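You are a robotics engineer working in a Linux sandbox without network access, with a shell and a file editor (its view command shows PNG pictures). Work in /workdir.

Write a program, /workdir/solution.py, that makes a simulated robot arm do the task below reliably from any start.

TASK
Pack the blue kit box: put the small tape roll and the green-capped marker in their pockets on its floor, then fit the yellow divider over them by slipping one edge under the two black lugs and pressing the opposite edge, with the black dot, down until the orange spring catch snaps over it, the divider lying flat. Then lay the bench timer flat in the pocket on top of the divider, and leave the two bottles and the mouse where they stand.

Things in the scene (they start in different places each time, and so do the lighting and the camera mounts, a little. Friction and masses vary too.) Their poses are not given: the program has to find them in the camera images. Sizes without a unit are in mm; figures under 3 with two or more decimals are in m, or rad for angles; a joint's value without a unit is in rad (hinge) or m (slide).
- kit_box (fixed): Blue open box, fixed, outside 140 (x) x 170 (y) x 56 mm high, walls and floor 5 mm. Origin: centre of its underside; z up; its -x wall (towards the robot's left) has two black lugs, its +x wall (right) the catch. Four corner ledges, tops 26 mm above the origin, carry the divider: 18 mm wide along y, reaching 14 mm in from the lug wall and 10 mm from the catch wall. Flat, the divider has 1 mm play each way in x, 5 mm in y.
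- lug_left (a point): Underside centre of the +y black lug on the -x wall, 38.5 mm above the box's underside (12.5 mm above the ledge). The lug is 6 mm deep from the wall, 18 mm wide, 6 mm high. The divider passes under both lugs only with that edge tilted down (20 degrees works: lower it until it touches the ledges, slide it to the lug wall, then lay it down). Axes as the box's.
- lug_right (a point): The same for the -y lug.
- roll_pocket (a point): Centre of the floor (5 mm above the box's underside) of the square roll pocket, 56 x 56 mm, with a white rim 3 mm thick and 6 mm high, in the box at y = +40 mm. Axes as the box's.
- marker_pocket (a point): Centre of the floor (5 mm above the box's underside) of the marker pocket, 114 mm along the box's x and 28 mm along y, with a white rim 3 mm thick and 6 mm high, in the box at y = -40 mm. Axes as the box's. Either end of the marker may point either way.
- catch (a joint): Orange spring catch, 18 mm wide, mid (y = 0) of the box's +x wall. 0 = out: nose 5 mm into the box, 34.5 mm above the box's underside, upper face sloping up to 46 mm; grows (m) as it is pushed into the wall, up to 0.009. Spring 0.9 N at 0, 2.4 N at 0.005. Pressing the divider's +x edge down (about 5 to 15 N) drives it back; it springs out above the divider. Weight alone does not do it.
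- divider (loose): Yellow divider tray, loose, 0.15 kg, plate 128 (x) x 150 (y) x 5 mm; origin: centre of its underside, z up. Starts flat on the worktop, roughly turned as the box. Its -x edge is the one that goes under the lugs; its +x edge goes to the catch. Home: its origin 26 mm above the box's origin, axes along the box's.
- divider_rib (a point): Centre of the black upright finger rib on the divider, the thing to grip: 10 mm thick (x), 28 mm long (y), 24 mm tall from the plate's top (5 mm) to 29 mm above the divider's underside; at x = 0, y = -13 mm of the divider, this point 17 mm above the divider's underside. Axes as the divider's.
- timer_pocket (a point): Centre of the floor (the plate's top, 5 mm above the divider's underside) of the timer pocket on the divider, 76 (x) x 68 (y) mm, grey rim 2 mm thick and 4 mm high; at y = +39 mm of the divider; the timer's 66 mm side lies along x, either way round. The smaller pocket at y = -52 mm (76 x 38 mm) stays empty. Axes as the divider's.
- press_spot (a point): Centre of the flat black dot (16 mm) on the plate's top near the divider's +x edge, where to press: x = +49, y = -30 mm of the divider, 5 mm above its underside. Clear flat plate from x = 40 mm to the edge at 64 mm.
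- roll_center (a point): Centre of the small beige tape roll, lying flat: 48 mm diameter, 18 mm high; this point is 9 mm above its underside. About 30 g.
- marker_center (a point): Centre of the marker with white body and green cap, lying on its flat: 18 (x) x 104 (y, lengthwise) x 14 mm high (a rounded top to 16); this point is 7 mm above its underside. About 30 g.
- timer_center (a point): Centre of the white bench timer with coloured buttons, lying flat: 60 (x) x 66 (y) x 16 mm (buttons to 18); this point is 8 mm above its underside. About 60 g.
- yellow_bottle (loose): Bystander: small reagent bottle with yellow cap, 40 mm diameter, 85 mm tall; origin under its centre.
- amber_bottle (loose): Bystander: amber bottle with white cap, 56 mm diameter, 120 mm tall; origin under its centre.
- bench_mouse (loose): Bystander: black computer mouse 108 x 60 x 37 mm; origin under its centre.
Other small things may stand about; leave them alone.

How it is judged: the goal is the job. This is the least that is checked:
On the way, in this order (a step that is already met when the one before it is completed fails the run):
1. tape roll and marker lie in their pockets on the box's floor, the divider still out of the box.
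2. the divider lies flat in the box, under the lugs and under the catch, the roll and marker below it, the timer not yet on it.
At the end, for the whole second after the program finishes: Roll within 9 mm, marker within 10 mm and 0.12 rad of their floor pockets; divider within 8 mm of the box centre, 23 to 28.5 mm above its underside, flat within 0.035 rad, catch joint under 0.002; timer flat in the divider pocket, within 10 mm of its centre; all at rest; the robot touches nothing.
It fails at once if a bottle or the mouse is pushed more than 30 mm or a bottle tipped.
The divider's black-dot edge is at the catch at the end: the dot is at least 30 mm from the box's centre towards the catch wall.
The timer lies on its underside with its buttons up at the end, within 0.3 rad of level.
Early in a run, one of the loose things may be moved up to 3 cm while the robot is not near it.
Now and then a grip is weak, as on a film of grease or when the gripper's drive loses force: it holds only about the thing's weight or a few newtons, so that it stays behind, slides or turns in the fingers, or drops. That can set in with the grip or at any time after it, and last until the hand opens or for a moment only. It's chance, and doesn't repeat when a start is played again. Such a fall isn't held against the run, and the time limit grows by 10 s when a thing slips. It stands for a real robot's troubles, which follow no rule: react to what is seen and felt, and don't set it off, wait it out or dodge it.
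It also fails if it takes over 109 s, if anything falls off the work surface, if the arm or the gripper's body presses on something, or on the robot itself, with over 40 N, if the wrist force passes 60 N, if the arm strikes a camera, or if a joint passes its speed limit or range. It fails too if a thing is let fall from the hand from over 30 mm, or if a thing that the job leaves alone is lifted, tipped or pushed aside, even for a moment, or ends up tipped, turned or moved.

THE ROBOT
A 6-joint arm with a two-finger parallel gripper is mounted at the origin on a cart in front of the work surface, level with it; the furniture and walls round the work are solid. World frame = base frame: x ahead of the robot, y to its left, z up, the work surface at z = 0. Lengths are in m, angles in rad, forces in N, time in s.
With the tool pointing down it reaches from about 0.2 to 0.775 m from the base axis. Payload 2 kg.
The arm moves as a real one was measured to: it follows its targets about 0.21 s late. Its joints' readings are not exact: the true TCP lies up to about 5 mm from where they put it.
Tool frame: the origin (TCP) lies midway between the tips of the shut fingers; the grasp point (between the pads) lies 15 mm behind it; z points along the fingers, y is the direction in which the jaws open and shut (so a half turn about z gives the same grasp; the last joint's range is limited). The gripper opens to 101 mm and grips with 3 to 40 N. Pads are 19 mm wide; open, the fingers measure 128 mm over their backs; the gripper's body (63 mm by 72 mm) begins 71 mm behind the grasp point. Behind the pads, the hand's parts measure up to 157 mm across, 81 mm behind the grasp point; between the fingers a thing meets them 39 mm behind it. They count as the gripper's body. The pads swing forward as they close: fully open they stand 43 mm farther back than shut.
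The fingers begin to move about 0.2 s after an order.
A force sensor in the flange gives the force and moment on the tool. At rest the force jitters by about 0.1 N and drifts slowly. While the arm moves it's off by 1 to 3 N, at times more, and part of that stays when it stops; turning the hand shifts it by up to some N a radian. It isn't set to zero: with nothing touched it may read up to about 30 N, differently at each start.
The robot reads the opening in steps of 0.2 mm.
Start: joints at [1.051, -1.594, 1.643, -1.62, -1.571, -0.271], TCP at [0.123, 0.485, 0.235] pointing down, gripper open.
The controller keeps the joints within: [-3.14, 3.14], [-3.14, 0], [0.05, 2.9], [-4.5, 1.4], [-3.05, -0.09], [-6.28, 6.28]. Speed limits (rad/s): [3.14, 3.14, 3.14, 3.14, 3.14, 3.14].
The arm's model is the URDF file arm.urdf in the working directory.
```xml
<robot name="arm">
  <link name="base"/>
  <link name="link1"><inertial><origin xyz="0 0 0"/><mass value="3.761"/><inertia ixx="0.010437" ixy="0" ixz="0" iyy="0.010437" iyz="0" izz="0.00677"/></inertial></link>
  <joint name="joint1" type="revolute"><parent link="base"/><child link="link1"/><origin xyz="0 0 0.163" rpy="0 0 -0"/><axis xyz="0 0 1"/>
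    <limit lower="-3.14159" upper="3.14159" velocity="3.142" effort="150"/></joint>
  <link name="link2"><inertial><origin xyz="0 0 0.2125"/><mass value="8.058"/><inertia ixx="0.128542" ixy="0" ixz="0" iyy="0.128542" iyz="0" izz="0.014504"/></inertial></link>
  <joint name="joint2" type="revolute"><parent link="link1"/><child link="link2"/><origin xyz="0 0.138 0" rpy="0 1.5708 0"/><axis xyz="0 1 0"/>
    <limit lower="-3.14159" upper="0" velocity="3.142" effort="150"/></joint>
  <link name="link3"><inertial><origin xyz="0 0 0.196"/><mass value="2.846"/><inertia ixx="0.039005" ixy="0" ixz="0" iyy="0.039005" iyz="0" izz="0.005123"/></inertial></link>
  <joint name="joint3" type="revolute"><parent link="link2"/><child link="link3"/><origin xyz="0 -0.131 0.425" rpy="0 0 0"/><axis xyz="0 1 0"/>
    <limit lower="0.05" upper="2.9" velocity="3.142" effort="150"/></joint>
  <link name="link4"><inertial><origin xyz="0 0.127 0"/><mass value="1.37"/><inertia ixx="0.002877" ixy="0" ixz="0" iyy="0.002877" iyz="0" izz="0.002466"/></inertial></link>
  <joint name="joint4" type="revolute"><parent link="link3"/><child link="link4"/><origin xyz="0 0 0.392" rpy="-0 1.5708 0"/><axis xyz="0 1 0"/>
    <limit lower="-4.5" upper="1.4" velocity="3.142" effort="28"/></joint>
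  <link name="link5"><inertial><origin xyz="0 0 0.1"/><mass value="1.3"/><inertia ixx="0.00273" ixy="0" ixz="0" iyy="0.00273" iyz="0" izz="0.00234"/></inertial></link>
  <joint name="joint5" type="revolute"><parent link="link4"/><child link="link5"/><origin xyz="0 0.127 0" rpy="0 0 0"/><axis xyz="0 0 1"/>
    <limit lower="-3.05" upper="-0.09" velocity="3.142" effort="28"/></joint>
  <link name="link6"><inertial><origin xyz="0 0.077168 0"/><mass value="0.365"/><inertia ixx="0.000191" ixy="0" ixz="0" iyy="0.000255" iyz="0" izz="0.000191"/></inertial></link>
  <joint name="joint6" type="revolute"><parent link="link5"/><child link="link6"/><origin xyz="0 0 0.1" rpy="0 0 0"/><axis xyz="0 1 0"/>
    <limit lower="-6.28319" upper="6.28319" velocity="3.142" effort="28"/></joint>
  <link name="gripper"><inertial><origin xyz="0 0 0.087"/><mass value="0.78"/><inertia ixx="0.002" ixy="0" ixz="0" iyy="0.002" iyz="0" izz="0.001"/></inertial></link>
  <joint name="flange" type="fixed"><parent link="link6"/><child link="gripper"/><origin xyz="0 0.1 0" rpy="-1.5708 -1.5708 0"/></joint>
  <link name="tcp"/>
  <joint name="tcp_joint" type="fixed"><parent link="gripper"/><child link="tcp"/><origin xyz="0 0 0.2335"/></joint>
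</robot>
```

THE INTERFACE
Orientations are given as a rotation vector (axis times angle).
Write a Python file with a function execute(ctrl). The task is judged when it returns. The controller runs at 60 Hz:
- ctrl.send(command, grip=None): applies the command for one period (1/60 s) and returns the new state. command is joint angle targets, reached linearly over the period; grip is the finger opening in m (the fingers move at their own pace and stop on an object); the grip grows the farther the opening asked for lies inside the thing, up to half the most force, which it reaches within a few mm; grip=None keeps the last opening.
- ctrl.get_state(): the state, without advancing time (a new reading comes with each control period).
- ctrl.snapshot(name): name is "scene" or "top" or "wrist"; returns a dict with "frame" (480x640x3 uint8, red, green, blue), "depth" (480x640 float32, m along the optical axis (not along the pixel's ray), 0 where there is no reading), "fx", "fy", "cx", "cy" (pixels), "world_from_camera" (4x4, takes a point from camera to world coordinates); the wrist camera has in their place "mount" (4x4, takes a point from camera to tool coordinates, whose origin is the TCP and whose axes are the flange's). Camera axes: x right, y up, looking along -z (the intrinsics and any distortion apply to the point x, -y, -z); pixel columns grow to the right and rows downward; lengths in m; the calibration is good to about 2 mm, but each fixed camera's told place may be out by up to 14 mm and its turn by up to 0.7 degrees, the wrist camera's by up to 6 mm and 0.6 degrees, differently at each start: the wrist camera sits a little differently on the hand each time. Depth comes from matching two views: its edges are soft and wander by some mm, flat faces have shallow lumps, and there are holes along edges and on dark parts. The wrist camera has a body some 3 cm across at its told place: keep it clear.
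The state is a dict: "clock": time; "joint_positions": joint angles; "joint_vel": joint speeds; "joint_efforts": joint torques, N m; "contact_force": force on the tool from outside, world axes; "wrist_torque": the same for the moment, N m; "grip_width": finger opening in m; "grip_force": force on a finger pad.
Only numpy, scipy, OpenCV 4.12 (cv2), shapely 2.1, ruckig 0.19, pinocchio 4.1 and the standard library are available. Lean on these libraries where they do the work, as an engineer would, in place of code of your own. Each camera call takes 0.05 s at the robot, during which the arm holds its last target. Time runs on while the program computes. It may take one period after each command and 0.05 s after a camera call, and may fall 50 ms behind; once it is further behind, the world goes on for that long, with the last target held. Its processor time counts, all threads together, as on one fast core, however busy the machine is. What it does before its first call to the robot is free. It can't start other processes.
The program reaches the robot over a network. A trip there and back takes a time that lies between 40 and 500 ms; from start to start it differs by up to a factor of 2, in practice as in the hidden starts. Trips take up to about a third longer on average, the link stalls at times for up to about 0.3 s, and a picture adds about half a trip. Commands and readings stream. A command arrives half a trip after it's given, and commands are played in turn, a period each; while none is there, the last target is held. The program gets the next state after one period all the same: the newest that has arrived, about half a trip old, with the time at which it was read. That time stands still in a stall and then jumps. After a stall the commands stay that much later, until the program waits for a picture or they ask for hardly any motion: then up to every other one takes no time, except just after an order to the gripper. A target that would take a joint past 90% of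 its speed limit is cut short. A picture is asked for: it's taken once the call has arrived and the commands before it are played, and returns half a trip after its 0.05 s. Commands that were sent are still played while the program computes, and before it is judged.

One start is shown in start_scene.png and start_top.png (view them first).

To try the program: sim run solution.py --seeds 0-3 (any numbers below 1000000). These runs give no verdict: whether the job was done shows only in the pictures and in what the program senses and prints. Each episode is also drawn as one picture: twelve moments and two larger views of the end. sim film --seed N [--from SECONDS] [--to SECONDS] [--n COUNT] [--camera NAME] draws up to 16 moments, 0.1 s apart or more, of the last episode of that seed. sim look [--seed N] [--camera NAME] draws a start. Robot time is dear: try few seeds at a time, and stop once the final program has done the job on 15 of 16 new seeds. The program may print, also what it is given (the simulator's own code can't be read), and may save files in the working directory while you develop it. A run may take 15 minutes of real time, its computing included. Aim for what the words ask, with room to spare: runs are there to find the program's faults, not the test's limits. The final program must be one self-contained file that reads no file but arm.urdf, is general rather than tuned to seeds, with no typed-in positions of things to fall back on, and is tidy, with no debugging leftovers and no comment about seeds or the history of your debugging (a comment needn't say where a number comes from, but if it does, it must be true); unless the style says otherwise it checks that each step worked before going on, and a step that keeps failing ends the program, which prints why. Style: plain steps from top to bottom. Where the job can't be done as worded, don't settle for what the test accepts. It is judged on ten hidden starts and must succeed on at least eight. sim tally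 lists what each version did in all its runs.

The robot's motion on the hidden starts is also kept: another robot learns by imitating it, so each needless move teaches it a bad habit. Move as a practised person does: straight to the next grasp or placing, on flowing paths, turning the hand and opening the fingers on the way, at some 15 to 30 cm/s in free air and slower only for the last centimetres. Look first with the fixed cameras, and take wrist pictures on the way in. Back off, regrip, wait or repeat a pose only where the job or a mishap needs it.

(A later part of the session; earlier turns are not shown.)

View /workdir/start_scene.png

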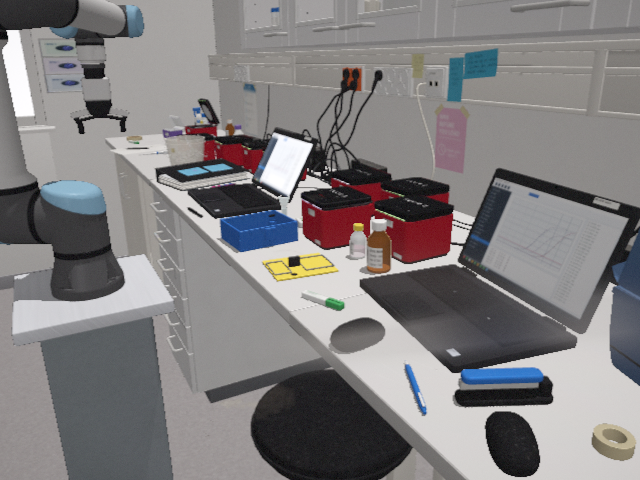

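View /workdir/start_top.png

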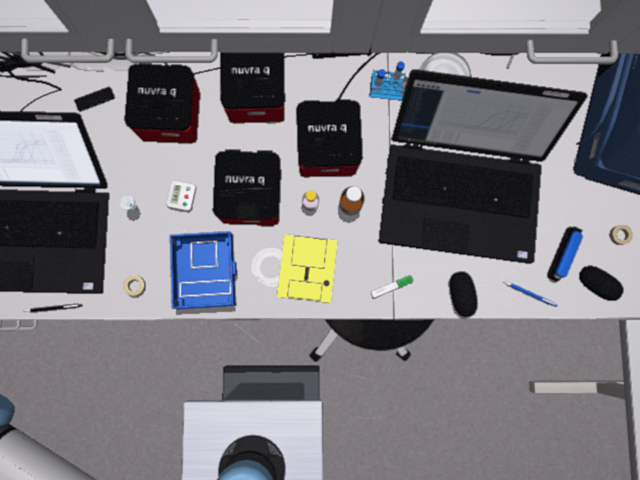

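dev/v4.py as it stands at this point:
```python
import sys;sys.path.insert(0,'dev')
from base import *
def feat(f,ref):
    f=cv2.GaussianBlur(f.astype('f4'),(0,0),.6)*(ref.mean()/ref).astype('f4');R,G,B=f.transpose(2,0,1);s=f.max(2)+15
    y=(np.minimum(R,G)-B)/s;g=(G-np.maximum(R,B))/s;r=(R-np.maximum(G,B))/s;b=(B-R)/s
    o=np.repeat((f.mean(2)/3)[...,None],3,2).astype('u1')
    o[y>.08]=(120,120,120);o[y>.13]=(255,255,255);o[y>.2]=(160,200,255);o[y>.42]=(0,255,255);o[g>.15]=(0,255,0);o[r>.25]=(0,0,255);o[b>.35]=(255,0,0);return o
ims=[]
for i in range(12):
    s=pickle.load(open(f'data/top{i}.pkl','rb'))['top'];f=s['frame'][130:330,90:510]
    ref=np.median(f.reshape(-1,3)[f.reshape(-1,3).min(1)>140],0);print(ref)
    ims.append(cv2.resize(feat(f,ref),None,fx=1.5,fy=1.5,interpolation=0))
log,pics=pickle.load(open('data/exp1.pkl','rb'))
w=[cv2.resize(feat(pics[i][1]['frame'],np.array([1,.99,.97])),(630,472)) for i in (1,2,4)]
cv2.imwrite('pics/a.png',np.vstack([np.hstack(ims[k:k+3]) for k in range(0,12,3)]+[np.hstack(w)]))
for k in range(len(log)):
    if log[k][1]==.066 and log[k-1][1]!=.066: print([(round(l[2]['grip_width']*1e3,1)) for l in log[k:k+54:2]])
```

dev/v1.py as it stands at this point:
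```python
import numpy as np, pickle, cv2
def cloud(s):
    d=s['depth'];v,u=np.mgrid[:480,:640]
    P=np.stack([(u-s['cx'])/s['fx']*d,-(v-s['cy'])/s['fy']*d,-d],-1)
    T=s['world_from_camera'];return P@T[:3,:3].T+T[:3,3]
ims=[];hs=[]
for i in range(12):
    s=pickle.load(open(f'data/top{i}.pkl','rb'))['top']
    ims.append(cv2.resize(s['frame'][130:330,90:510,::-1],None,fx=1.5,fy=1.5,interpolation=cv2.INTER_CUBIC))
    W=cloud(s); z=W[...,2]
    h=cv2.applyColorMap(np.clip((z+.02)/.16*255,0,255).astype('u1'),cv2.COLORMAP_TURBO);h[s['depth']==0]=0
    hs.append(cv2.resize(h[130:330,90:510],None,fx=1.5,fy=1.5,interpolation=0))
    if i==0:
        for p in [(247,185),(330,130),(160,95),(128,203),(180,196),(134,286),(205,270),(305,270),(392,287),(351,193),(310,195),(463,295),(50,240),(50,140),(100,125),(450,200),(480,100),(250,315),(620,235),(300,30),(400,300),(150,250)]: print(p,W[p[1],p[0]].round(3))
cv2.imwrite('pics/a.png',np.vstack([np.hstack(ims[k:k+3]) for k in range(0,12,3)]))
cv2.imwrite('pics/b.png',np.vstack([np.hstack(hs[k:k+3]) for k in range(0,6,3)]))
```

```bash
cd /workdir; cat > solution.py <<'E'
"""Pack the kit box: tape roll and marker, the divider over them, the timer on top.

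The top camera gives the layout; a wrist picture on the way in to each grasp and placing
gives the accuracy. The arm is stiff and its readings come late, so contacts are made by
position and the force sensor is only a guard. Poses are 4x4 matrices, units are SI.
"""
from dataclasses import dataclass

import cv2
import numpy as np
import pinocchio as pin
from ruckig import ControlInterface, InputParameter, OutputParameter, Result, Ruckig
from scipy.ndimage import map_coordinates
from scipy.optimize import least_squares
from scipy.spatial import cKDTree
from scipy.spatial.transform import Rotation

cv2.setNumThreads(1)

DT = 1 / 60
SPEED, ACCELERATION, JERK = 0.26, 0.8, 6.0
TURN_LENGTH = 0.16        # a turn of one radian counts as this much path
HOVER = 0.105             # height of the TCP for travel and for wrist pictures
REACH = 0.775
FORCE_GUARD = 20.0
SQUEEZE = 0.007           # the fingers are ordered this far inside a thing
ATTEMPTS = 4

BOX_SIZE, BOX_HEIGHT, BOX_WALL = np.array([0.140, 0.170]), 0.056, 0.005
LEDGE = 0.026
PLATE = 0.005
PRESS_SPOT = (0.049, -0.030, PLATE)
INSERT_TILT = np.radians(20)


class Stop(Exception):
    """The job cannot go on."""


class Mishap(Exception):
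    """This attempt went wrong; another may work."""


# ---------------------------------------------------------------- poses

def pose(x=0.0, y=0.0, z=0.0, yaw=0.0, pitch=0.0, roll=0.0):
    return pin.SE3(pin.rpy.rpyToMatrix(roll, pitch, yaw), np.array([x, y, z], float)).homogeneous


def nudged(frame, step):
    """The frame shifted by step[:3] and turned by the rotation vector step[3:], in its own axes."""
    return frame @ pin.SE3(pin.exp3(np.array(step[3:], float)), np.array(step[:3], float)).homogeneous


def apply(frame, points):
    return np.asarray(points) @ frame[:3, :3].T + frame[:3, 3]


def between(a, b):
    """Pose b in the axes of pose a."""
    return np.linalg.inv(a) @ b


def yaw_of(frame):
    return np.arctan2(frame[1, 0], frame[0, 0])


def tilt_of(frame):
    return np.arccos(min(1.0, abs(frame[2, 2])))


def half_turn_near(yaw, wanted):
    return (yaw - wanted + np.pi / 2) % np.pi - np.pi / 2 + wanted


def raised(frame, height):
    return pose(z=height) @ frame


def standing_on(origin, normal, yaw):
    """The pose at origin whose z axis is normal and whose x axis heads along yaw."""
    x = np.cross([-np.sin(yaw), np.cos(yaw), 0.0], normal)
    x /= np.linalg.norm(x)
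    return pin.SE3(np.column_stack([x, np.cross(normal, x), normal]), np.array(origin, float)).homogeneous


DOWN = pose(roll=np.pi)   # turns a z-up frame into a tool frame


def setback(opening):
    """How far the fingertips stand behind the TCP: they swing on 55 mm links."""
    shut = np.radians(3.3)
    return 0.055 * (np.cos(shut) - np.cos(np.arcsin(np.sin(shut) + opening / 0.110)))


# ---------------------------------------------------------------- the things

@dataclass(eq=False)
class Thing:
    """A loose thing. Its origin is the centre of its underside."""
    name: str
    size: tuple           # x, y, and the height of its top face
    width: float          # between the jaws
    tips: float           # height of the fingertips when gripped: clear of the pocket's rim
    hold: np.ndarray      # where it is gripped; the jaws shut along this frame's y
    pocket: np.ndarray    # where it goes, in the box (the timer: on the divider)

    @property
    def grasp(self):
        """The tool's pose in the thing's frame."""
        return self.hold @ pose(z=self.tips - setback(self.width)) @ DOWN


ROLL = Thing("roll", (0.048, 0.048, 0.018), 0.048, 0.0085, pose(), pose(0, 0.040, 0.005, np.pi / 2))
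# The marker goes a little off centre, which keeps the knuckles away from the box's wall.
MARKER = Thing("marker", (0.104, 0.018, 0.015), 0.018, 0.0075, pose(), pose(0, -0.0385, 0.005, np.pi))
TIMER = Thing("timer", (0.060, 0.066, 0.016), 0.066, 0.006, pose(), pose(0, 0.039, PLATE, np.pi / 2))
DIVIDER = Thing("divider", (0.128, 0.150, PLATE), 0.010, 0.008, pose(y=-0.010, yaw=np.pi / 2), pose(z=LEDGE))


# ---------------------------------------------------------------- pictures

def fit_plane(points, bands, start, stiffness=1e-4):
    """Plane through the points near height start, refitted within each band: centre, normal, inliers."""
    centre, slope = np.array([0.0, 0.0, start]), np.zeros(2)
    for band in bands:
        inliers = np.abs(points[:, 2] - centre[2] - (points[:, :2] - centre[:2]) @ slope) < band
        if inliers.sum() < 10:
            break
        centre = points[inliers].mean(0, dtype=float)
        d = points[inliers] - centre
        slope = np.linalg.solve(d[:, :2].T @ d[:, :2] / len(d) + stiffness ** 2 * np.eye(2),
                                d[:, :2].T @ d[:, 2] / len(d))
    normal = np.append(-slope, 1.0)
    return centre, normal / np.linalg.norm(normal), inliers


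class View:
    """A picture with its camera's pose, and its pixels as points and as colour strengths."""

    def __init__(self, shot, camera):
        self.rgb, self.depth = shot["frame"].astype(np.float32), shot["depth"]
        self.focal = np.array([shot["fx"], -shot["fy"]])
        self.centre = np.array([shot["cx"], shot["cy"]])
        self.camera = camera
        self.rays = np.full(self.rgb.shape, -1, np.float32)
        self.rays[..., 0] = (np.arange(self.rgb.shape[1]) - self.centre[0]) / self.focal[0]
        self.rays[..., 1] = (np.arange(self.rgb.shape[0])[:, None] - self.centre[1]) / self.focal[1]
        self.valid = self.depth > 0
        self.nearest = cv2.erode(np.where(self.valid, self.depth, np.float32(9)), np.ones((7, 7), np.uint8))

    def find_worktop(self, pivot, bands):
        """The turn about pivot that levels the worktop, its height, and its colour."""
        rgb = self.rgb[::5, ::5]
        points = apply(self.camera, self.rays[::5, ::5] * self.depth[::5, ::5, None])
        grey = self.valid[::5, ::5] & (rgb.min(2) > 0.7 * rgb.max(2)) & (rgb.min(2) > 35)
        grey &= np.abs(points[..., 2]) < 2.5 * bands[0]
        if grey.sum() < 300:
            return None
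        centre, normal, inliers = fit_plane(points[grey], bands, np.median(points[grey][:, 2]))
        colours = rgb[grey][inliers]
        white = np.median(colours / colours.mean(1, keepdims=True), 0)
        return pin.exp3(np.cross(normal, [0, 0, 1.0])), pivot[2] + normal @ (centre - pivot), white

    def develop(self, pivot, turn, worktop, white):
        """Level the camera about pivot, and work out the points and colours."""
        self.worktop = worktop
        self.camera = pin.SE3(turn, pivot - turn @ pivot).homogeneous @ self.camera
        self.points = cv2.transform(self.rays * self.depth[..., None], self.camera[:3])
        r, g, b = (c / w for c, w in zip(cv2.split(cv2.GaussianBlur(self.rgb, (3, 3), 0.6)), white))
        self.bright = np.maximum(np.maximum(r, g), b)
        scale = 1 / (self.bright + 15)
        self.blue = (b - r) * scale
        self.yellow = (np.minimum(r, g) - b) * scale
        self.green = (g - np.maximum(r, b)) * scale
        self.red = (r - np.maximum(g, b)) * scale

    def project(self, points):
        """Pixels and depths of world points."""
        local = (points - self.camera[:3, 3]) @ self.camera[:3, :3]
        return self.centre + self.focal * local[:, :2] / -local[:, 2:], -local[:, 2]

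    def on_plane(self, pixels, plane):
        """Where the pixels' rays meet the plane's z = 0, in the plane's own x and y."""
        camera = between(plane, self.camera)
        rays = self.rays[pixels] @ camera[:3, :3].T
        return camera[:2, 3] - rays[:, :2] * camera[2, 3] / rays[:, 2:]


def morph(mask, operation, size):
    return cv2.morphologyEx(mask.view(np.uint8), operation, np.ones((size, size), np.uint8)).view(bool)


def rectangle(xy):
    """Smallest rectangle round the points: centre, (long, short) side, heading of the long side."""
    centre, sides, angle = cv2.minAreaRect((xy * 1000).astype(np.float32))
    heading = np.radians(angle + (90 if sides[1] > sides[0] else 0))
    return np.array(centre) / 1000, np.sort(sides)[::-1] / 1000, heading


@dataclass
class Blob:
    centre: np.ndarray
    sides: np.ndarray
    heading: float
    pixels: tuple


def blobs(view, mask, sides, slack):
    """The patches of the mask that are within reach and measure about sides (long, short)."""
    count, labels, stats, _ = cv2.connectedComponentsWithStats(mask.view(np.uint8))
    found = []
    for label in 1 + np.argsort(-stats[1:count, cv2.CC_STAT_AREA])[:25]:
        left, top, width, height, _ = stats[label]
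        window = np.s_[top:top + height, left:left + width]
        rows, columns = np.nonzero((labels[window] == label) & view.valid[window])
        if len(rows) < 4:
            continue
        pixels = (rows + top, columns + left)
        z = np.percentile(view.points[pixels][:, 2], 70)
        centre, measured, heading = rectangle(view.on_plane(pixels, pose(z=z)))
        if np.abs(measured - sides).max() < slack and np.hypot(*centre) < REACH and -0.02 < z < 0.2:
            found.append(Blob(np.append(centre, z), measured, heading, pixels))
    return found


def spot_box(view):
    """Rough pose of the box, whose catch wall is on the robot's right."""
    found = blobs(view, morph(view.blue > 0.3, cv2.MORPH_CLOSE, 5), BOX_SIZE[::-1] + 0.005, 0.025)
    if not found:
        raise Stop("the top camera does not show the kit box")
    centre, _, heading = rectangle(view.on_plane(found[0].pixels, pose(z=BOX_HEIGHT * 0.7)))
    return pose(*centre, 0.0, half_turn_near(heading - np.pi / 2, -np.pi / 2))


def spot(view, thing, near=None):
    """Rough pose of a thing from its colours, with the pixels that show them; None if not seen."""
    found = []
    if thing is ROLL:
        vivid = morph((view.yellow > 0.42) | (view.red > 0.25), cv2.MORPH_DILATE, 5)
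        for blob in blobs(view, (view.yellow > 0.085) & (view.bright > 25) & ~vivid, (0.050, 0.048), 0.016):
            found.append((pose(*blob.centre), blob.pixels))
    elif thing is MARKER:
        for cap in blobs(view, view.green > 0.15, (0.035, 0.019), 0.012):
            ends = [pose(*cap.centre, cap.heading + turn) for turn in (0, np.pi)]
            misfit = []
            for end in ends:      # the body lies on the side that is as high as the cap
                pixels, depth = view.project(apply(end, np.outer(np.linspace(0.025, 0.075, 20), [1, 0, 0])))
                seen = map_coordinates(view.depth, pixels.T[::-1], order=0)
                misfit.append(np.minimum(np.abs(seen - depth), 0.02).mean())
            found.append((ends[np.argmin(misfit)] @ pose(x=0.034), cap.pixels))
    elif thing is TIMER:
        greens = blobs(view, view.green > 0.12, (0.010, 0.009), 0.009)
        for red in blobs(view, view.red > 0.2, (0.010, 0.009), 0.009):
            for green in greens:
                row = red.centre - green.centre
                if 0.011 < np.linalg.norm(row) < 0.026:
                    middle = pose(*red.centre, np.arctan2(row[1], row[0]) - np.pi / 2) @ pose(x=-0.017)
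                    found.append((middle, tuple(np.hstack([red.pixels, green.pixels]))))
    else:
        for blob in blobs(view, morph(view.yellow > 0.4, cv2.MORPH_CLOSE, 7), (0.150, 0.128), 0.055):
            found.append((pose(*blob.centre, half_turn_near(blob.heading - np.pi / 2, -np.pi / 2)), blob.pixels))
    if not found:
        return None
    if near is not None:
        found.sort(key=lambda f: np.linalg.norm(f[0][:2, 3] - near[:2, 3]))
    return raised(found[0][0], -thing.size[2]), found[0][1]


def edge_samples(start, end, outward, spacing=0.004):
    """Points along an edge, each with its direction and the side to which the colour falls off."""
    start, end = np.array(start, float), np.array(end, float)
    length = np.linalg.norm(end - start)
    points = np.linspace(start, end, max(2, int(length / spacing)))
    return np.hstack([points, np.tile(np.r_[(end - start) / length, outward], (len(points), 1))])


def outline(eye, centre, size, heights, solid_inside, colour_inside, margin=0.005):
    """The edges of an upright rectangular step that bound its colour as seen from eye."""
    edges = []
    for out in np.array([[1, 0], [0, 1], [-1, 0], [0, -1]]):
        middle = centre + out * np.asarray(size) / 2
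        along = out[::-1] * (np.asarray(size) / 2 - margin)
        face_seen = ((eye[:2] - middle) @ out > 0) == solid_inside
        z = heights[0] if face_seen else heights[1]
        edges.append(edge_samples([*(middle - along), z], [*(middle + along), z],
                                  [*(out if colour_inside else -out), 0]))
    return np.vstack(edges)


def rim_outline(eye, centre, size, thickness, heights):
    """Both sides of a pocket's rim, as edges of the floor's colour."""
    return np.vstack([outline(eye, centre, size, heights, False, True),
                      outline(eye, centre, np.add(size, 2 * thickness), heights, True, False)])


def fit_edges(view, colour, frame, edges, free, reaches, contrast, hidden_by=0.008):
    """Move a model, in its free axes, until its edges lie where the colour falls off.

    Returns the pose and the number of edge samples that agree with it.
    """
    agreeing = 0
    for reach in reaches:
        pixels, depth = view.project(apply(frame, edges[:, :3]))
        along = view.project(apply(frame, edges[:, :3] + 0.001 * edges[:, 3:6]))[0] - pixels
        outward = view.project(apply(frame, edges[:, :3] + 0.001 * edges[:, 6:]))[0] - pixels
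        normal = along[:, ::-1] * [1, -1] / np.linalg.norm(along, axis=1, keepdims=True)
        normal *= np.sign((normal * outward).sum(1, keepdims=True))
        steps = np.arange(-reach - 1.5, reach + 2, 0.5)
        lines = pixels[:, None] + steps[:, None] * normal[:, None]
        profile = map_coordinates(colour, lines.T[::-1], order=1, cval=np.nan).T
        fall, steps = np.nan_to_num(profile[:, :-6] - profile[:, 6:]), steps[3:-3]
        best = np.argmax(np.minimum(fall, 2 * contrast) * (1 - 0.3 * np.abs(steps) / reach) + 0.2 * fall, axis=1)
        weight = np.maximum(fall, 0) ** 2 * (np.abs(steps - steps[best, None]) <= 3) + 1e-12
        targets = pixels + ((weight * steps).sum(1) / weight.sum(1))[:, None] * normal
        in_front = map_coordinates(view.nearest, targets.T[::-1], order=0)
        use = (fall[np.arange(len(best)), best] > contrast) & (in_front > depth - hidden_by)
        if use.sum() < 12:
            return frame, 0
        unit = np.eye(6)[free] * [1e-3, 1e-3, 1e-3, 1e-2, 1e-2, 1e-2]

        def misses(x):
            seen = view.project(apply(nudged(frame, x @ unit), edges[use, :3]))[0]
            return np.r_[((seen - targets[use]) * normal[use]).sum(1), 0.05 * x]

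        fit = least_squares(misses, np.zeros(len(free)), loss="soft_l1", f_scale=0.5, xtol=1e-3, ftol=1e-4)
        frame, agreeing = nudged(frame, fit.x @ unit), int((np.abs(fit.fun[:use.sum()]) < 1.5).sum())
    return frame, agreeing


def calibrate_mount(shot, opening):
    """The wrist camera's true place on the hand, from the outline of the black finger pads."""
    view = View(shot, shot["mount"])
    tip, edges = -setback(opening), []
    for side in (-1, 1):
        y = side * opening / 2
        edges += [edge_samples([0.0095, y + side * 0.006, tip], [0.0095, y + side * 0.011, tip], [0, 0, 1], 0.0005),
                  edge_samples([0.007, y, tip], [-0.007, y, tip], [0, -side, 0], 0.001),
                  edge_samples([-0.0095, y, tip - 0.003], [-0.0095, y, tip - 0.020], [0, -side, 0], 0.001)]
    dark = -np.minimum(view.rgb.max(2), 150) / 150
    hand, agreeing = fit_edges(view, dark, pose(), np.vstack(edges), [0, 1, 2, 5], (26, 10, 4), 0.12, np.inf)
    if agreeing < 40 or np.linalg.norm(hand[:3, 3]) > 0.014:
        raise Stop("the wrist camera does not show the fingertips")
    return between(hand, shot["mount"])


def measure_box(view, guess):
    """Pose of the box: first from its wall tops in depth, then from its blue edges."""
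    guess = pose(*guess[:2, 3], view.worktop, yaw_of(guess))
    tops = view.points[::3, ::3][(view.blue[::3, ::3] > 0.3) & view.valid[::3, ::3]]
    tops = tops[np.abs(tops[:, 2] - view.worktop - BOX_HEIGHT) < 0.004]
    if len(tops) < 60:
        return None

    def off_wall(x):
        local = apply(np.linalg.inv(guess @ pose(x[0], x[1], yaw=x[2])), tops)
        return np.r_[(np.abs(local[:, :2]) - (BOX_SIZE - BOX_WALL) / 2).max(1), 0.1 * x]

    x = least_squares(off_wall, np.zeros(3), loss="soft_l1", f_scale=0.002, xtol=1e-3, ftol=1e-4).x
    box = guess @ pose(x[0], x[1], yaw=x[2])
    eye = between(box, view.camera)[:3, 3]
    edges = np.vstack([outline(eye, (0, 0), BOX_SIZE, (0, BOX_HEIGHT), True, True),
                       rim_outline(eye, (0, 0.040), (0.056, 0.056), 0.003, (0.005, 0.011)),
                       rim_outline(eye, (0, -0.040), (0.114, 0.028), 0.003, (0.005, 0.011))])
    box, agreeing = fit_edges(view, view.blue, box, edges, [0, 1, 5], (8, 3), 0.15, 0.012)
    return box if agreeing >= 30 else None


def measure_divider(view, guess):
    """Pose of the divider: its plane from depth, its place in that plane from its yellow edges."""
    yellow = morph(view.yellow > 0.45, cv2.MORPH_ERODE, 5) & view.valid
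    yellow[1::2], yellow[:, 1::2] = False, False
    pixels = np.nonzero(yellow)
    points = view.points[pixels]
    close = np.linalg.norm(points[:, :2] - guess[:2, 3], axis=1) < 0.15
    if close.sum() < 500:
        return None
    centre, normal, inliers = fit_plane(points[close], (0.08, 0.01, 0.003, 0.0015), np.median(points[close, 2]))
    plane = standing_on(centre - PLATE * normal, normal, yaw_of(guess))
    middle, _, heading = rectangle(view.on_plane(tuple(p[close][inliers] for p in pixels), plane @ pose(z=PLATE)))
    starts = [plane @ pose(*between(plane, guess)[:2, 3]),
              plane @ pose(*middle, yaw=half_turn_near(heading - np.pi / 2, 0))]
    fits = []
    for start in starts:
        eye = between(start, view.camera)[:3, 3]
        border = outline(eye, (0, 0), DIVIDER.size[:2], (0, PLATE), True, True)
        edges = np.vstack([border[np.abs(border[:, 0]) > 0.043],
                           rim_outline(eye, (0, 0.039), (0.076, 0.068), 0.002, (PLATE, 0.009)),
                           rim_outline(eye, (0, -0.052), (0.076, 0.038), 0.002, (PLATE, 0.009))])
        fits.append(fit_edges(view, view.yellow, start, edges, [0, 1, 5], (20, 8, 3), 0.15))
    divider, agreeing = max(fits, key=lambda fit: fit[1])
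    return divider if agreeing >= 50 else None


def measure(view, thing, guess):
    """Pose of a thing in a wrist picture, turned as near to the guess as its symmetry allows."""
    if thing is DIVIDER:
        return measure_divider(view, guess)
    spotted = spot(view, thing, guess)
    if spotted is None:
        return None
    rough, seed = spotted
    plain = view.valid & (view.blue < 0.3) & (view.yellow < 0.45) & (view.bright > 25)
    plain &= np.hypot(view.points[..., 0] - rough[0, 3], view.points[..., 1] - rough[1, 3]) < 0.08
    pixels = np.nonzero(plain)
    points = view.points[pixels]
    centre, normal = rough[:3, 3] + [0, 0, thing.size[2]], np.array([0, 0, 1.0])
    for _ in range(4):        # grow the top face out from the coloured pixels
        face = np.zeros_like(plain)
        face[pixels] = np.abs((points - centre) @ normal) < 0.0045
        patches = morph(morph(face, cv2.MORPH_CLOSE, 5), cv2.MORPH_OPEN, 7)
        labels = cv2.connectedComponents(patches.view(np.uint8))[1]
        votes = np.bincount(labels[seed], minlength=2)[1:]
        top = points[(face & (labels == 1 + votes.argmax()))[pixels]]
        if votes.max() == 0 or len(top) < 100:
            return None
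        centre, normal, _ = fit_plane(top[::3], (0.1, 0.004, 0.002), centre[2], stiffness=0.003)
    plane = standing_on(centre, normal, yaw_of(rough))
    xy = apply(np.linalg.inv(plane), top)[:, :2]
    middle, sides, heading = rectangle(xy)
    if np.abs(sides - sorted(thing.size[:2], reverse=True)).max() > 0.009:
        return None
    if thing is ROLL:
        yaw = yaw_of(guess)
    else:                     # the timer's buttons, not its nearly equal sides, tell which way it lies
        heading = half_turn_near(heading, 0) if thing is MARKER else half_turn_near(2 * heading, 0) / 2
        yaw = half_turn_near(yaw_of(plane @ pose(yaw=heading)), yaw_of(guess))
    found = standing_on(apply(plane, [*middle, 0]), normal, yaw)
    if thing is MARKER:       # its rounded top says nothing about a turn about its length
        found = pose(*found[:3, 3], yaw, -np.arcsin(found[2, 0]))
    return found @ pose(z=-thing.size[2])


# ---------------------------------------------------------------- the robot

def coordinates(tool):
    """A tool pose as a point in the space in which paths are laid out."""
    return np.r_[tool[:3, 3], TURN_LENGTH * pin.rpy.matrixToRpy((tool @ DOWN)[:3, :3])[::-1]]


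def rounded(corners, radius):
    """Points along the line through the corners, each corner replaced by a smooth bend."""
    corners = [c for i, c in enumerate(corners) if i == 0 or np.linalg.norm(c - corners[i - 1]) > 1e-6]
    t, path = np.linspace(0, 1, 40)[:, None], [corners[0]]
    for i in range(1, len(corners) - 1):
        arms = []
        for j in (i - 1, i + 1):
            leg = corners[j] - corners[i]
            share = 0.9 if j in (0, len(corners) - 1) else 0.5
            arms.append(leg * min(share, np.broadcast_to(radius, len(corners))[i] / np.linalg.norm(leg)))
        path.extend(corners[i] + (1 - t) ** 2 * arms[0] + t ** 2 * arms[1])
    return np.array(path + [corners[-1]])


class Robot:
    def __init__(self, ctrl):
        self.ctrl = ctrl
        self.model = pin.buildModelFromUrdf("arm.urdf")
        self.data = self.model.createData()
        self.tcp = self.model.getFrameId("tcp")
        self.state = ctrl.get_state()
        self.joints = np.array(self.state["joint_positions"])
        self.home = self.tool = self.forward(self.joints)
        self.opening = self.state["grip_width"]
        self.carrying = False
        self.mount = None
        self.levellings = []

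    def forward(self, joints):
        pin.framesForwardKinematics(self.model, self.data, np.asarray(joints))
        return self.data.oMf[self.tcp].homogeneous

    def sensed(self):
        return self.forward(self.state["joint_positions"])

    def send(self, tool):
        for _ in range(3):
            error = pin.log6(pin.SE3(between(self.forward(self.joints), tool))).vector
            jacobian = pin.computeFrameJacobian(self.model, self.data, self.joints, self.tcp)
            self.joints = self.joints + np.linalg.solve(jacobian, error)
        self.tool = tool
        self.state = self.ctrl.send(self.joints, self.opening)

    def wait(self, seconds):
        for _ in range(round(seconds / DT)):
            self.send(self.tool)

    def holds(self):
        """Whether something keeps the fingers from reaching the ordered opening."""
        return self.state["grip_width"] > self.opening + 0.0012

    def move(self, waypoints, radius=0.03, speed=SPEED, creep=(0.0, 0.0), opening=None, opening_after=0.0,
             guarded=False):
        """Flow through the waypoints, the last creep[0] of the way at speed creep[1].

        The fingers are given their opening on the way. Returns False if a guarded move met something;
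        raises Mishap if a carried thing is lost.
        """
        path = rounded([coordinates(w) for w in [self.tool, *waypoints]], radius)
        lengths = np.r_[0, np.cumsum(np.linalg.norm(np.diff(path, axis=0), axis=1))]
        stretches = [(lengths[-1], creep[1] or speed, 0.0)]
        if creep[0] and lengths[-1] - creep[0] > 0.008:
            stretches.insert(0, (lengths[-1] - creep[0], speed, creep[1]))
        timing, now, then = Ruckig(1, DT), InputParameter(1), OutputParameter(1)
        now.max_acceleration, now.max_jerk = [ACCELERATION], [JERK]
        now.current_position = now.current_velocity = now.current_acceleration = [0.0]
        rest_force, lost_at = self.state["contact_force"], None
        for end, limit, end_speed in stretches:
            now.target_position, now.max_velocity, now.target_velocity = [end], [limit], [end_speed]
            result = Result.Working
            while result == Result.Working:
                result = timing.update(now, then)
                then.pass_to_input(now)
                travelled = then.new_position[0]
                if opening is not None and travelled >= min(opening_after, lengths[-1] - 1e-6):
                    self.opening = opening
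                point = np.array([np.interp(travelled, lengths, column) for column in path.T])
                self.send(pose(*point[:3], *point[3:] / TURN_LENGTH) @ DOWN)
                if guarded and np.linalg.norm(self.state["contact_force"] - rest_force) > FORCE_GUARD:
                    self.move([raised(self.sensed(), 0.0005)])
                    return False
                if self.carrying and lost_at is None and not self.holds():
                    lost_at = self.sensed()
                    now.control_interface, now.target_velocity = ControlInterface.Velocity, [0.0]
                    result = Result.Working
            if lost_at is not None:
                self.carrying = False
                raise Mishap("it slipped out of the fingers", lost_at)
        return True

    def grip(self, width):
        """Shut the fingers on something of this width; returns whether they found it."""
        self.opening = width - SQUEEZE
        start, steady = self.state["clock"], 0
        while steady < 3 and self.state["clock"] < start + 1.6:
            self.send(self.tool)
            squeezing = self.state["grip_force"] > 8 and self.state["grip_width"] < width + 0.004
            steady = steady + 1 if squeezing else 0
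        self.carrying = steady >= 3 and self.holds()
        return self.carrying

    def release(self, opening):
        self.carrying, self.opening = False, opening
        self.wait(0.35)

    def look(self, settle=0.2, from_above=True):
        """A wrist picture. From above it is levelled on the worktop; lower down, like its nearest such picture."""
        self.wait(settle)
        shot = self.ctrl.snapshot("wrist")
        self.state = self.ctrl.get_state()
        tool = self.sensed()
        view = View(shot, tool @ self.mount)
        levelling = view.find_worktop(tool[:3, 3], (0.006, 0.003, 0.002, 0.002)) if from_above else None
        if levelling is not None:
            self.levellings.append((coordinates(tool), levelling))
        if not self.levellings:
            raise Stop("the wrist camera does not show the worktop")
        nearest = min(reversed(self.levellings), key=lambda known: np.linalg.norm(known[0] - coordinates(tool)))
        view.develop(tool[:3, 3], *nearest[1])
        view.tool, view.opening = tool, self.state["grip_width"]
        return view

    def look_from_top(self):
        shot = self.ctrl.snapshot("top")
        view = View(shot, np.array(shot["world_from_camera"]))
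        eye = view.camera[:3, 3].copy()
        levelling = view.find_worktop(eye, (0.016, 0.010, 0.007, 0.006))
        if levelling is None:
            raise Stop("the top camera does not show the worktop")
        turn, height, white = levelling
        view.camera = raised(view.camera, -height)
        view.develop(view.camera[:3, 3], turn, 0.0, white)
        return view


# ---------------------------------------------------------------- keeping clear

@dataclass
class Bench:
    """What is known of the bench."""
    box: np.ndarray
    tall: np.ndarray      # points on the things that reach up to the travelling hand
    poses: dict           # the latest pose of each thing


def travel(robot, bench, target, half_width, **options):
    """Rise, and sweep to the target in an arc that bends round the tall things."""
    start, tall = robot.tool, cKDTree(bench.tall[:, :2])
    above = raised(start, max(0.0, max(HOVER, min(target[2, 3], 0.15)) - start[2, 3]))
    a, b = above[:2, 3], target[:2, 3]
    length = np.linalg.norm(b - a)
    if length < 0.06:
        return robot.move([above, target], 0.04, **options)
    across = np.array([a[1] - b[1], b[0] - a[0]]) / length
    t = np.linspace(0, 1, 30)[:, None]

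    def cost(via):
        path = (1 - t) ** 2 * a + 2 * t * (1 - t) * via + t ** 2 * b
        steps = np.linalg.norm(np.diff(path, axis=0), axis=1)
        too_near = np.maximum(0, half_width + 0.025 - tall.query(path[1:])[0])
        return steps @ (1 + 100 * too_near)

    share, via = min(((s, a + s * (b - a) + k * across) for s in (0.5, 0.3, 0.7) for k in np.linspace(-0.2, 0.2, 21)),
                     key=lambda option: cost(option[1]) + 0.001 * abs(option[0] - 0.5))
    middle = (1 - share) * coordinates(above) + share * coordinates(target)
    bend = pose(*via, middle[2] + 0.015, *middle[3:] / TURN_LENGTH) @ DOWN
    if above[2, 3] - start[2, 3] < 0.005:
        return robot.move([bend, target], 1.0, **options)
    return robot.move([above, bend, target], [0, 0.045, 1.0, 0], **options)


def hand_clearance(points, tool, thing, opening):
    """How near the points come to the hand as it goes straight in to this pose."""
    local = apply(np.linalg.inv(tool), points)
    tip, half = -setback(thing.width), opening / 2
    local = np.abs(local[local[:, 2] < tip + 0.001] * [1, 1, 0]) + local[local[:, 2] < tip + 0.001] * [0, 0, 1]
    if len(local) < 10:
        return np.inf
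    parts = [(0.010, thing.width / 2, half + 0.014, tip),          # half depth, inner, outer, lowest
             (0.010, thing.width / 2, half + 0.022, tip - 0.032),
             (0.013, 0.0, half + 0.031, tip - 0.047),
             (0.032, 0.0, 0.036, -0.086)]
    gaps = [np.max([local[:, 0] - depth, inner - local[:, 1], local[:, 1] - outer, local[:, 2] - lowest], 0)
            for depth, inner, outer, lowest in parts]
    return np.partition(np.min(gaps, 0), 8)[8]      # a few stray points do not count


def obstacles(view, thing, where):
    """The points round a thing that are neither the thing nor the hand."""
    points = view.points[::3, ::3]
    hand = view.valid[::3, ::3] & (apply(np.linalg.inv(view.tool), points)[..., 2] < 0.01)
    points = points[view.valid[::3, ::3] & ~morph(hand, cv2.MORPH_DILATE, 7)]
    local = apply(np.linalg.inv(where), points)
    own = (np.abs(local[:, :2]) < np.array(thing.size[:2]) / 2 + 0.004).all(1)
    if thing is ROLL:
        own = np.hypot(local[:, 0], local[:, 1]) < thing.size[0] / 2 + 0.005
    return points[~own & (local[:, 2] > 0.004) & (np.hypot(local[:, 0], local[:, 1]) < 0.11)]


def choose_grasp(thing, where, points, wanted_yaw):
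    """The thing's pose as it will be gripped, the opening to come with, and the clearance left."""
    yaws = [half_turn_near(yaw_of(where), np.pi / 4)]
    if thing is ROLL:
        yaws = half_turn_near(wanted_yaw + np.radians(np.arange(0, 180, 15)), np.pi / 4)
    elif thing is DIVIDER:
        yaws = [yaw_of(where)]
    options = []
    for yaw in yaws:
        turned = standing_on(where[:3, 3], where[:3, 2], yaw)
        for spare in (0.020, 0.010):
            clearance = hand_clearance(points, turned @ thing.grasp, thing, thing.width + spare)
            cost = 200 * max(0, 0.015 - clearance) + 0.3 * abs(yaw - wanted_yaw) - 120 * spare
            options.append((cost + 10 * (clearance < 0.002), turned, thing.width + spare, clearance))
    return min(options, key=lambda option: option[0])[1:]


# ---------------------------------------------------------------- the steps

def survey(robot):
    """Find everything with the top camera, and calibrate the wrist camera on the fingertips."""
    view = robot.look_from_top()
    robot.mount = calibrate_mount(robot.ctrl.snapshot("wrist"), robot.state["grip_width"])
    points = view.points[::2, ::2][view.valid[::2, ::2]]
    in_reach = (points[:, 0] > 0.25) & (np.hypot(points[:, 0], points[:, 1]) < REACH + 0.1)
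    bench = Bench(spot_box(view), points[in_reach & (points[:, 2] > 0.075) & (points[:, 2] < 0.3)], {})
    for thing in (ROLL, MARKER, DIVIDER, TIMER):
        spotted = spot(view, thing)
        if spotted is None:
            raise Stop(f"the top camera does not show the {thing.name}")
        bench.poses[thing] = pose(*spotted[0][:2, 3], 0.0, yaw_of(spotted[0]))
    return bench


def approach(robot, bench, thing):
    """Bring the open hand over a thing and measure it; returns the picture."""
    for attempt in range(4):
        guess = bench.poses[thing]
        guess = pose(*guess[:3, 3], yaw_of(guess))
        guess, opening, _ = choose_grasp(thing, guess, bench.tall, np.pi / 4)
        hover = guess @ thing.hold @ pose(x=-0.015 * (thing is not DIVIDER), z=HOVER) @ DOWN
        travel(robot, bench, hover, 0.04, opening=opening, opening_after=0.05)
        view = robot.look()
        found = measure(view, thing, guess)
        if found is not None:
            bench.poses[thing] = found
            return view
        spotted = spot(view, thing, guess)
        if spotted is None or np.linalg.norm(spotted[0][:2, 3] - guess[:2, 3]) < 0.008:
            if attempt == 0 and guess[2, 3] < 0.04:
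                bench.poses[thing] = raised(guess, 0.06)
                continue
            travel(robot, bench, robot.home, 0.04)
            robot.wait(0.2)
            spotted = spot(robot.look_from_top(), thing, guess)
        if spotted is None:
            break
        bench.poses[thing] = raised(spotted[0], max(0.0, -spotted[0][2, 3]))
    raise Stop(f"the {thing.name} cannot be found lying where it can be picked up")


def pick(robot, bench, thing, view):
    """Go down onto the thing just measured and grip it."""
    where = bench.poses[thing]
    if tilt_of(where) > np.radians(35):
        raise Stop(f"the {thing.name} stands too steeply to be picked up")
    if tilt_of(where) < np.radians(4) and abs(where[2, 3] - view.worktop) < 0.003:
        where = pose(*where[:2, 3], view.worktop, yaw_of(where))
    points = np.vstack([obstacles(view, thing, where), bench.tall])
    where, opening, clearance = choose_grasp(thing, where, points, yaw_of(robot.tool))
    if clearance < 0:
        raise Stop(f"there is no room for the fingers beside the {thing.name}")
    bench.poses[thing] = where
    grasp = where @ thing.grasp
    lead_in = min(0.07, 0.55 * (robot.tool[2, 3] - grasp[2, 3])) if clearance > 0.015 else 0.075
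    if not robot.move([grasp @ pose(z=-lead_in), grasp], 0.02, creep=(0.008, 0.05), opening=opening, guarded=True):
        raise Mishap("the fingers met something on the way down")
    if not robot.grip(thing.width):
        robot.release(opening)
        raise Mishap("the fingers got no firm hold")


def check_in_hand(robot, bench, thing, view):
    """The tool's pose in the carried thing's frame; if the thing has shifted much, it is put back."""
    nominal = view.tool @ np.linalg.inv(thing.grasp)
    found = measure(view, thing, nominal)
    if not robot.holds():
        robot.carrying = False
        raise Mishap("it slipped out of the fingers", view.tool)
    sunk = 0.004
    if found is not None:
        shift = between(nominal, found)
        sunk = max(0.0, -apply(shift, thing.hold[:3, 3])[2])
        if tilt_of(shift) < np.radians(6) and sunk < (0.006 if thing is DIVIDER else 0.003):
            if thing is not DIVIDER:      # a small top face gives a poor tilt
                found = nominal @ pose(*shift[:2, 3], -max(0.0, sunk - 0.0005), yaw_of(shift))
            return between(found, view.tool)
    back = raised(bench.poses[thing] @ thing.grasp, sunk + 0.001)
    travel(robot, bench, raised(back, HOVER), max(thing.size[:2]) / 2)
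    robot.move([back], creep=(0.015, 0.02), guarded=True)
    robot.release(thing.width + 0.020)
    raise Mishap("it shifted in the fingers and was put back")


def remeasure_box(bench, view):
    box = measure_box(view, bench.box)
    if box is None:
        raise Stop("the wrist camera does not show the kit box")
    bench.box = box


def pocket_of(bench, thing):
    return (bench.poses[DIVIDER] if thing is TIMER else bench.box) @ thing.pocket


def in_pocket(bench, thing):
    error = between(pocket_of(bench, thing), bench.poses[thing])
    askew = 0.0 if thing is ROLL else abs(half_turn_near(yaw_of(error), 0))
    return np.hypot(*error[:2, 3]) < 0.0075 and abs(error[2, 3]) < 0.0025 and max(askew, tilt_of(error)) < 0.08


def put_in_pocket(robot, bench, thing):
    """Carry the gripped thing to its pocket, set it down and see how it lies."""
    pocket = pocket_of(bench, thing)
    hover = pose(*pocket[:2, 3], bench.box[2, 3] + HOVER, yaw_of(pocket)) @ DOWN
    travel(robot, bench, hover, np.hypot(*thing.size[:2]) / 2)
    view = robot.look()
    grasp = check_in_hand(robot, bench, thing, view)
    if thing is not TIMER:
        remeasure_box(bench, view)
    pocket = pocket_of(bench, thing)
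    target = raised(pocket, 0.0008) @ grasp
    robot.move([raised(target, 0.6 * (hover[2, 3] - target[2, 3])), target], 0.02, creep=(0.010, 0.04), guarded=True)
    robot.release(thing.width + 0.009)
    found = measure(robot.look(0.0, from_above=False), thing, pocket)
    bench.poses[thing] = pocket if found is None else found
    if found is None or not in_pocket(bench, thing):
        raise Mishap("it is not seen lying in its pocket")


def leaning(box, gap, height, tilt):
    """The divider with its lug edge this far from the lug wall and this high above the ledges."""
    edge = pose(BOX_WALL - BOX_SIZE[0] / 2 + gap, 0, LEDGE + height, pitch=-tilt)
    return box @ edge @ pose(x=DIVIDER.size[0] / 2)


def on_ledges(bench):
    """Whether the divider's lug edge rests on the ledges, square to the box."""
    half_x, half_y = np.array(DIVIDER.size[:2]) / 2
    corners = apply(between(bench.box, bench.poses[DIVIDER]), [[-half_x, -half_y, 0], [-half_x, half_y, 0]])
    return (np.abs(corners[:, 2] - LEDGE) < 0.0035).all() and (np.abs(corners[:, :2]) < [0.068, 0.083]).all() \
        and (corners[:, 0] < -0.050).all()


def on_catch(bench):
    """Whether the divider is under the lugs with its other edge down inside the box."""
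    return on_ledges(bench) and tilt_of(between(bench.box, bench.poses[DIVIDER])) < np.radians(10)


def latched(bench):
    """Whether the divider lies flat, its catch edge below the catch's nose."""
    edge = apply(between(bench.box, bench.poses[DIVIDER]), [DIVIDER.size[0] / 2, 0, PLATE])
    return on_ledges(bench) and edge[2] < 0.0335


def slip_under_lugs(robot, bench):
    """Lower the gripped divider tilted, slide its edge under the lugs and lay it down on the catch."""
    grasp, way_in = DIVIDER.grasp, []
    if not on_ledges(bench):
        travel(robot, bench, leaning(bench.box, 0.013, 0.050, INSERT_TILT) @ grasp, 0.085)
        view = robot.look()
        grasp = check_in_hand(robot, bench, DIVIDER, view)
        remeasure_box(bench, view)
        way_in = [(0.012, 0.030, INSERT_TILT), (0.011, 0.001, INSERT_TILT), (0.0033, 0.001, INSERT_TILT)]
    lay_down = [(0.0027, 0.001, np.radians(15)), (0.0022, 0.0008, np.radians(11)), (0.0018, 0.0006, np.radians(7.5))]
    robot.move([leaning(bench.box, *step) @ grasp for step in way_in + lay_down], 0.004, 0.12, (0.060, 0.04),
               guarded=True)
    robot.release(DIVIDER.width + 0.012)
    expected = robot.tool @ np.linalg.inv(grasp)
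    found = measure(robot.look(0.1, from_above=False), DIVIDER, expected)
    bench.poses[DIVIDER] = expected if found is None else found
    if found is None or not on_catch(bench):
        raise Mishap("it is not seen lying under the lugs")


def press_home(robot, bench):
    """Press on the black dot with the shut fingers, turned edgewise to the wall, until the catch snaps."""
    for height in (0.001, 0.0, -0.0007):
        dot = apply(bench.poses[DIVIDER], PRESS_SPOT)
        pressed = pose(*dot[:2], bench.box[2, 3] + LEDGE + PLATE + height, yaw_of(bench.box) + np.pi) @ DOWN
        waypoints = [pressed]
        if np.linalg.norm(robot.tool[:2, 3] - dot[:2]) > 0.005:
            over_rib = bench.box[2, 3] + 0.085
            waypoints = [raised(w, max(0.0, over_rib - w[2, 3])) for w in (robot.tool, pressed)] + waypoints
            robot.move(waypoints[:-1] + [raised(pressed, dot[2] + 0.004 - pressed[2, 3])], 0.02, opening=0.0,
                       opening_after=0.03)
        robot.move([pressed], speed=0.010, guarded=True)
        found = measure(robot.look(from_above=False), DIVIDER, bench.poses[DIVIDER])
        if found is not None:
            bench.poses[DIVIDER] = found
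            if latched(bench):
                return
    raise Stop("the catch does not snap over the divider")


def bring(robot, bench, thing, put, is_there):
    """Fetch a thing and put it in its place, finding it afresh after each mishap."""
    for attempt in range(ATTEMPTS):
        try:
            view = approach(robot, bench, thing)
            if attempt == 0 or not is_there():
                pick(robot, bench, thing, view)
                put()
            print(f"{robot.state['clock']:5.1f} s: the {thing.name} is in the box")
            return
        except Mishap as mishap:
            reason, *lost_at = mishap.args
            print(f"{robot.state['clock']:5.1f} s: {thing.name}: {reason}")
            if lost_at:
                fell = lost_at[0] @ np.linalg.inv(thing.grasp)
                bench.poses[thing] = pose(*fell[:2, 3], np.clip(fell[2, 3] - 0.04, 0, 0.045), yaw_of(fell))
    raise Stop(f"the {thing.name} could not be put in its place in {ATTEMPTS} attempts")


def pack(robot, bench, thing):
    bring(robot, bench, thing, lambda: put_in_pocket(robot, bench, thing), lambda: in_pocket(bench, thing))


def execute(ctrl):
    robot = Robot(ctrl)
    try:
        bench = survey(robot)
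        pack(robot, bench, ROLL)
        pack(robot, bench, MARKER)
        bring(robot, bench, DIVIDER, lambda: slip_under_lugs(robot, bench), lambda: on_catch(bench))
        press_home(robot, bench)
        pack(robot, bench, TIMER)
        robot.move([raised(robot.tool, max(0.0, HOVER - robot.tool[2, 3]))])
        print("The kit box is packed.")
    except Stop as stop:
        print(f"Stopped: {stop}.")
E
cat > dev/t1.py <<'E'
import sys,time,pickle;sys.path.insert(0,'.')
from solution import *
np.set_printoptions(suppress=True,precision=2,linewidth=170)
def show(T): return 'None' if T is None else str(np.r_[T[:3,3]*1e3,np.degrees(pin.rpy.matrixToRpy(T[:3,:3])[::-1])])
class C:
    def __init__(s,shots,state):s.shots=shots;s.state=state
    def get_state(s):return s.state
    def snapshot(s,n):return s.shots[n]
if __name__=='__main__':
  log,pics=pickle.load(open('data/exp1.pkl','rb'))
  for n,p,s,a,k in pics:
    try: t=time.time();m=calibrate_mount(p,s['grip_width']);print(n,show(m@np.linalg.inv(p['mount'])),round(time.time()-t,3))
    except Stop as e:print(n,e)
  for i in range(12):
    d=pickle.load(open(f'data/top{i}.pkl','rb'));d['wrist']=pics[0][1]
    r=Robot(C(d,d['state']));t=time.time();b=survey(r);print(i,round(time.time()-t,3),len(b.tall),*[(np.r_[T[:2,3]*1e3,np.degrees(yaw_of(T))]).round() for T in [b.box,*b.poses.values()]])
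    if i==0:b0=b
  r.mount=calibrate_mount(pics[0][1],.1008)
  for i,th in ((1,TIMER),(2,ROLL),(4,ROLL),(3,None),(4,None),(5,None),(6,DIVIDER),(7,MARKER),(8,DIVIDER),(8,MARKER),(11,MARKER)):
    r.ctrl=C({'wrist':pics[i][1]},pics[i][2]);t=time.time();v=r.look(0);t1=time.time()
    T=measure_box(v,b0.box) if th is None else measure(v,th,b0.poses[th])
    print(pics[i][0],th and th.name,show(T),round(v.worktop*1e3,2),round(t1-t,3),round(time.time()-t1,3))
E
OMP_NUM_THREADS=1 python3 dev/t1.py
```

```text
start [ 2.75 -0.69  4.24  0.35 -0.   -0.  ] 0.037
timer [ 2.75 -0.68  3.99  0.37  0.    0.  ] 0.026
roll [ 2.72 -0.55  3.74  0.33 -0.    0.  ] 0.026
boxmoving [ 1.99 -0.38  5.47  0.54 -0.   -0.  ] 0.027
box [ 2.65 -0.57  4.24  0.51 -0.    0.  ] 0.03
box90 [ 1.57 -0.5   6.11  0.36  0.   -0.  ] 0.027
div [ 2.28 -0.39  4.84  0.58  0.    0.  ] 0.027
marker [ 2.53 -0.54  4.14  0.23  0.   -0.  ] 0.027
g0.100 [ 2.78 -0.62  4.33  0.4  -0.    0.  ] 0.027
g0.085 [ 2.63 -0.53  4.34  0.39  0.    0.  ] 0.026
g0.066 [ 2.44 -0.44  4.49  0.46 -0.   -0.  ] 0.027
g0.048 [ 2.33 -0.41  4.57  0.49 -0.    0.  ] 0.027
g0.030 [ 2.02 -0.43  5.38  0.59  0.    0.  ] 0.03
g0.018 [ 1.5  -0.43  6.44  0.66 -0.   -0.  ] 0.028
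g0.010 [ 0.22 -0.43  9.11  0.66  0.   -0.  ] 0.028
g0.000 the wrist camera does not show the fingertips
touch the wrist camera does not show the fingertips
0 0.071 3826 [473. 105. -97.] [433. 285.   0.] [ 403. -319.  107.] [ 473. -105.  -87.] [ 645.  179. -104.]
1 0.051 4586 [ 447. -117.  -84.] [614. 181.   0.] [ 410. -336.   73.] [448. 138. -91.] [386. 292. -85.]
2 0.05 3947 [458. 105. -96.] [639. 178.   0.] [ 420. -337.  107.] [ 462. -112.  -96.] [416. 279. -97.]
3 0.049 3980 [ 455. -123.  -89.] [399. 277.   0.] [ 416. -317.   80.] [453. 107. -95.] [ 637.  193. -103.]
4 0.049 4285 [462. 118. -96.] [644. 174.   0.] [ 411. -300.  112.] [ 455. -118.  -95.] [409. 293. -87.]
5 0.05 3950 [ 452. -126.  -93.] [425. 281.   0.] [ 421. -309.   89.] [465. 127. -97.] [631. 191. -90.]
6 0.046 4587 [452. 114. -91.] [607. 200.   0.] [ 420. -309.   70.] [ 459. -109.  -92.] [390. 277. -85.]
7 0.048 4667 [ 445. -110.  -93.] [395. 274.   0.] [ 400. -334.  112.] [448. 129. -85.] [629. 191. -95.]
8 0.052 3985 [456. 128. -86.] [408. 271.   0.] [ 399. -320.   79.] [ 462. -127.  -92.] [633. 186. -80.]
9 0.052 3640 [471. -99. -87.] [648. 185.   0.] [ 428. -297.   82.] [473. 116. -85.] [418. 291. -95.]
10 0.051 4417 [466.  96. -95.] [639. 164.   0.] [ 417. -321.   74.] [ 457. -139.  -85.] [421. 281. -97.]
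11 0.058 4509 [443. 114. -96.] [619. 194.   0.] [ 395. -351.   99.] [ 443. -104.  -95.] [401. 279. -79.]
timer timer [ 631.41  180.57    1.36 -103.62   -0.44   -0.25] 1.2 0.018 0.027
roll roll [418.58 288.12   0.57   0.     0.15  -0.3 ] 0.99 0.023 0.019
box roll [420.39 290.33   0.62   0.     0.18   0.09] 0.95 0.009 0.015
boxmoving None [461.26 100.51   1.52 -98.8    0.     0.  ] 1.52 0.01 0.014
box None [461.18 111.05   0.95 -96.97   0.     0.  ] 0.95 0.008 0.014
box90 None [461.6  109.91   0.9  -96.8    0.     0.  ] 0.9 0.008 0.011
div divider [ 464.64 -102.97    0.92  -87.22   -0.04   -0.01] 0.89 0.009 0.025
marker marker [ 408.23 -309.2    -1.    107.12    1.54    0.  ] 0.96 0.009 0.016
g0.100 divider [ 465.36 -102.26    1.05  -87.21   -0.03   -0.  ] 1.09 0.009 0.029
g0.100 marker [ 406.83 -307.48   -0.94  108.17    1.25    0.  ] 1.09 0.009 0.013
g0.048 marker None 1.08 0.009 0.012
```

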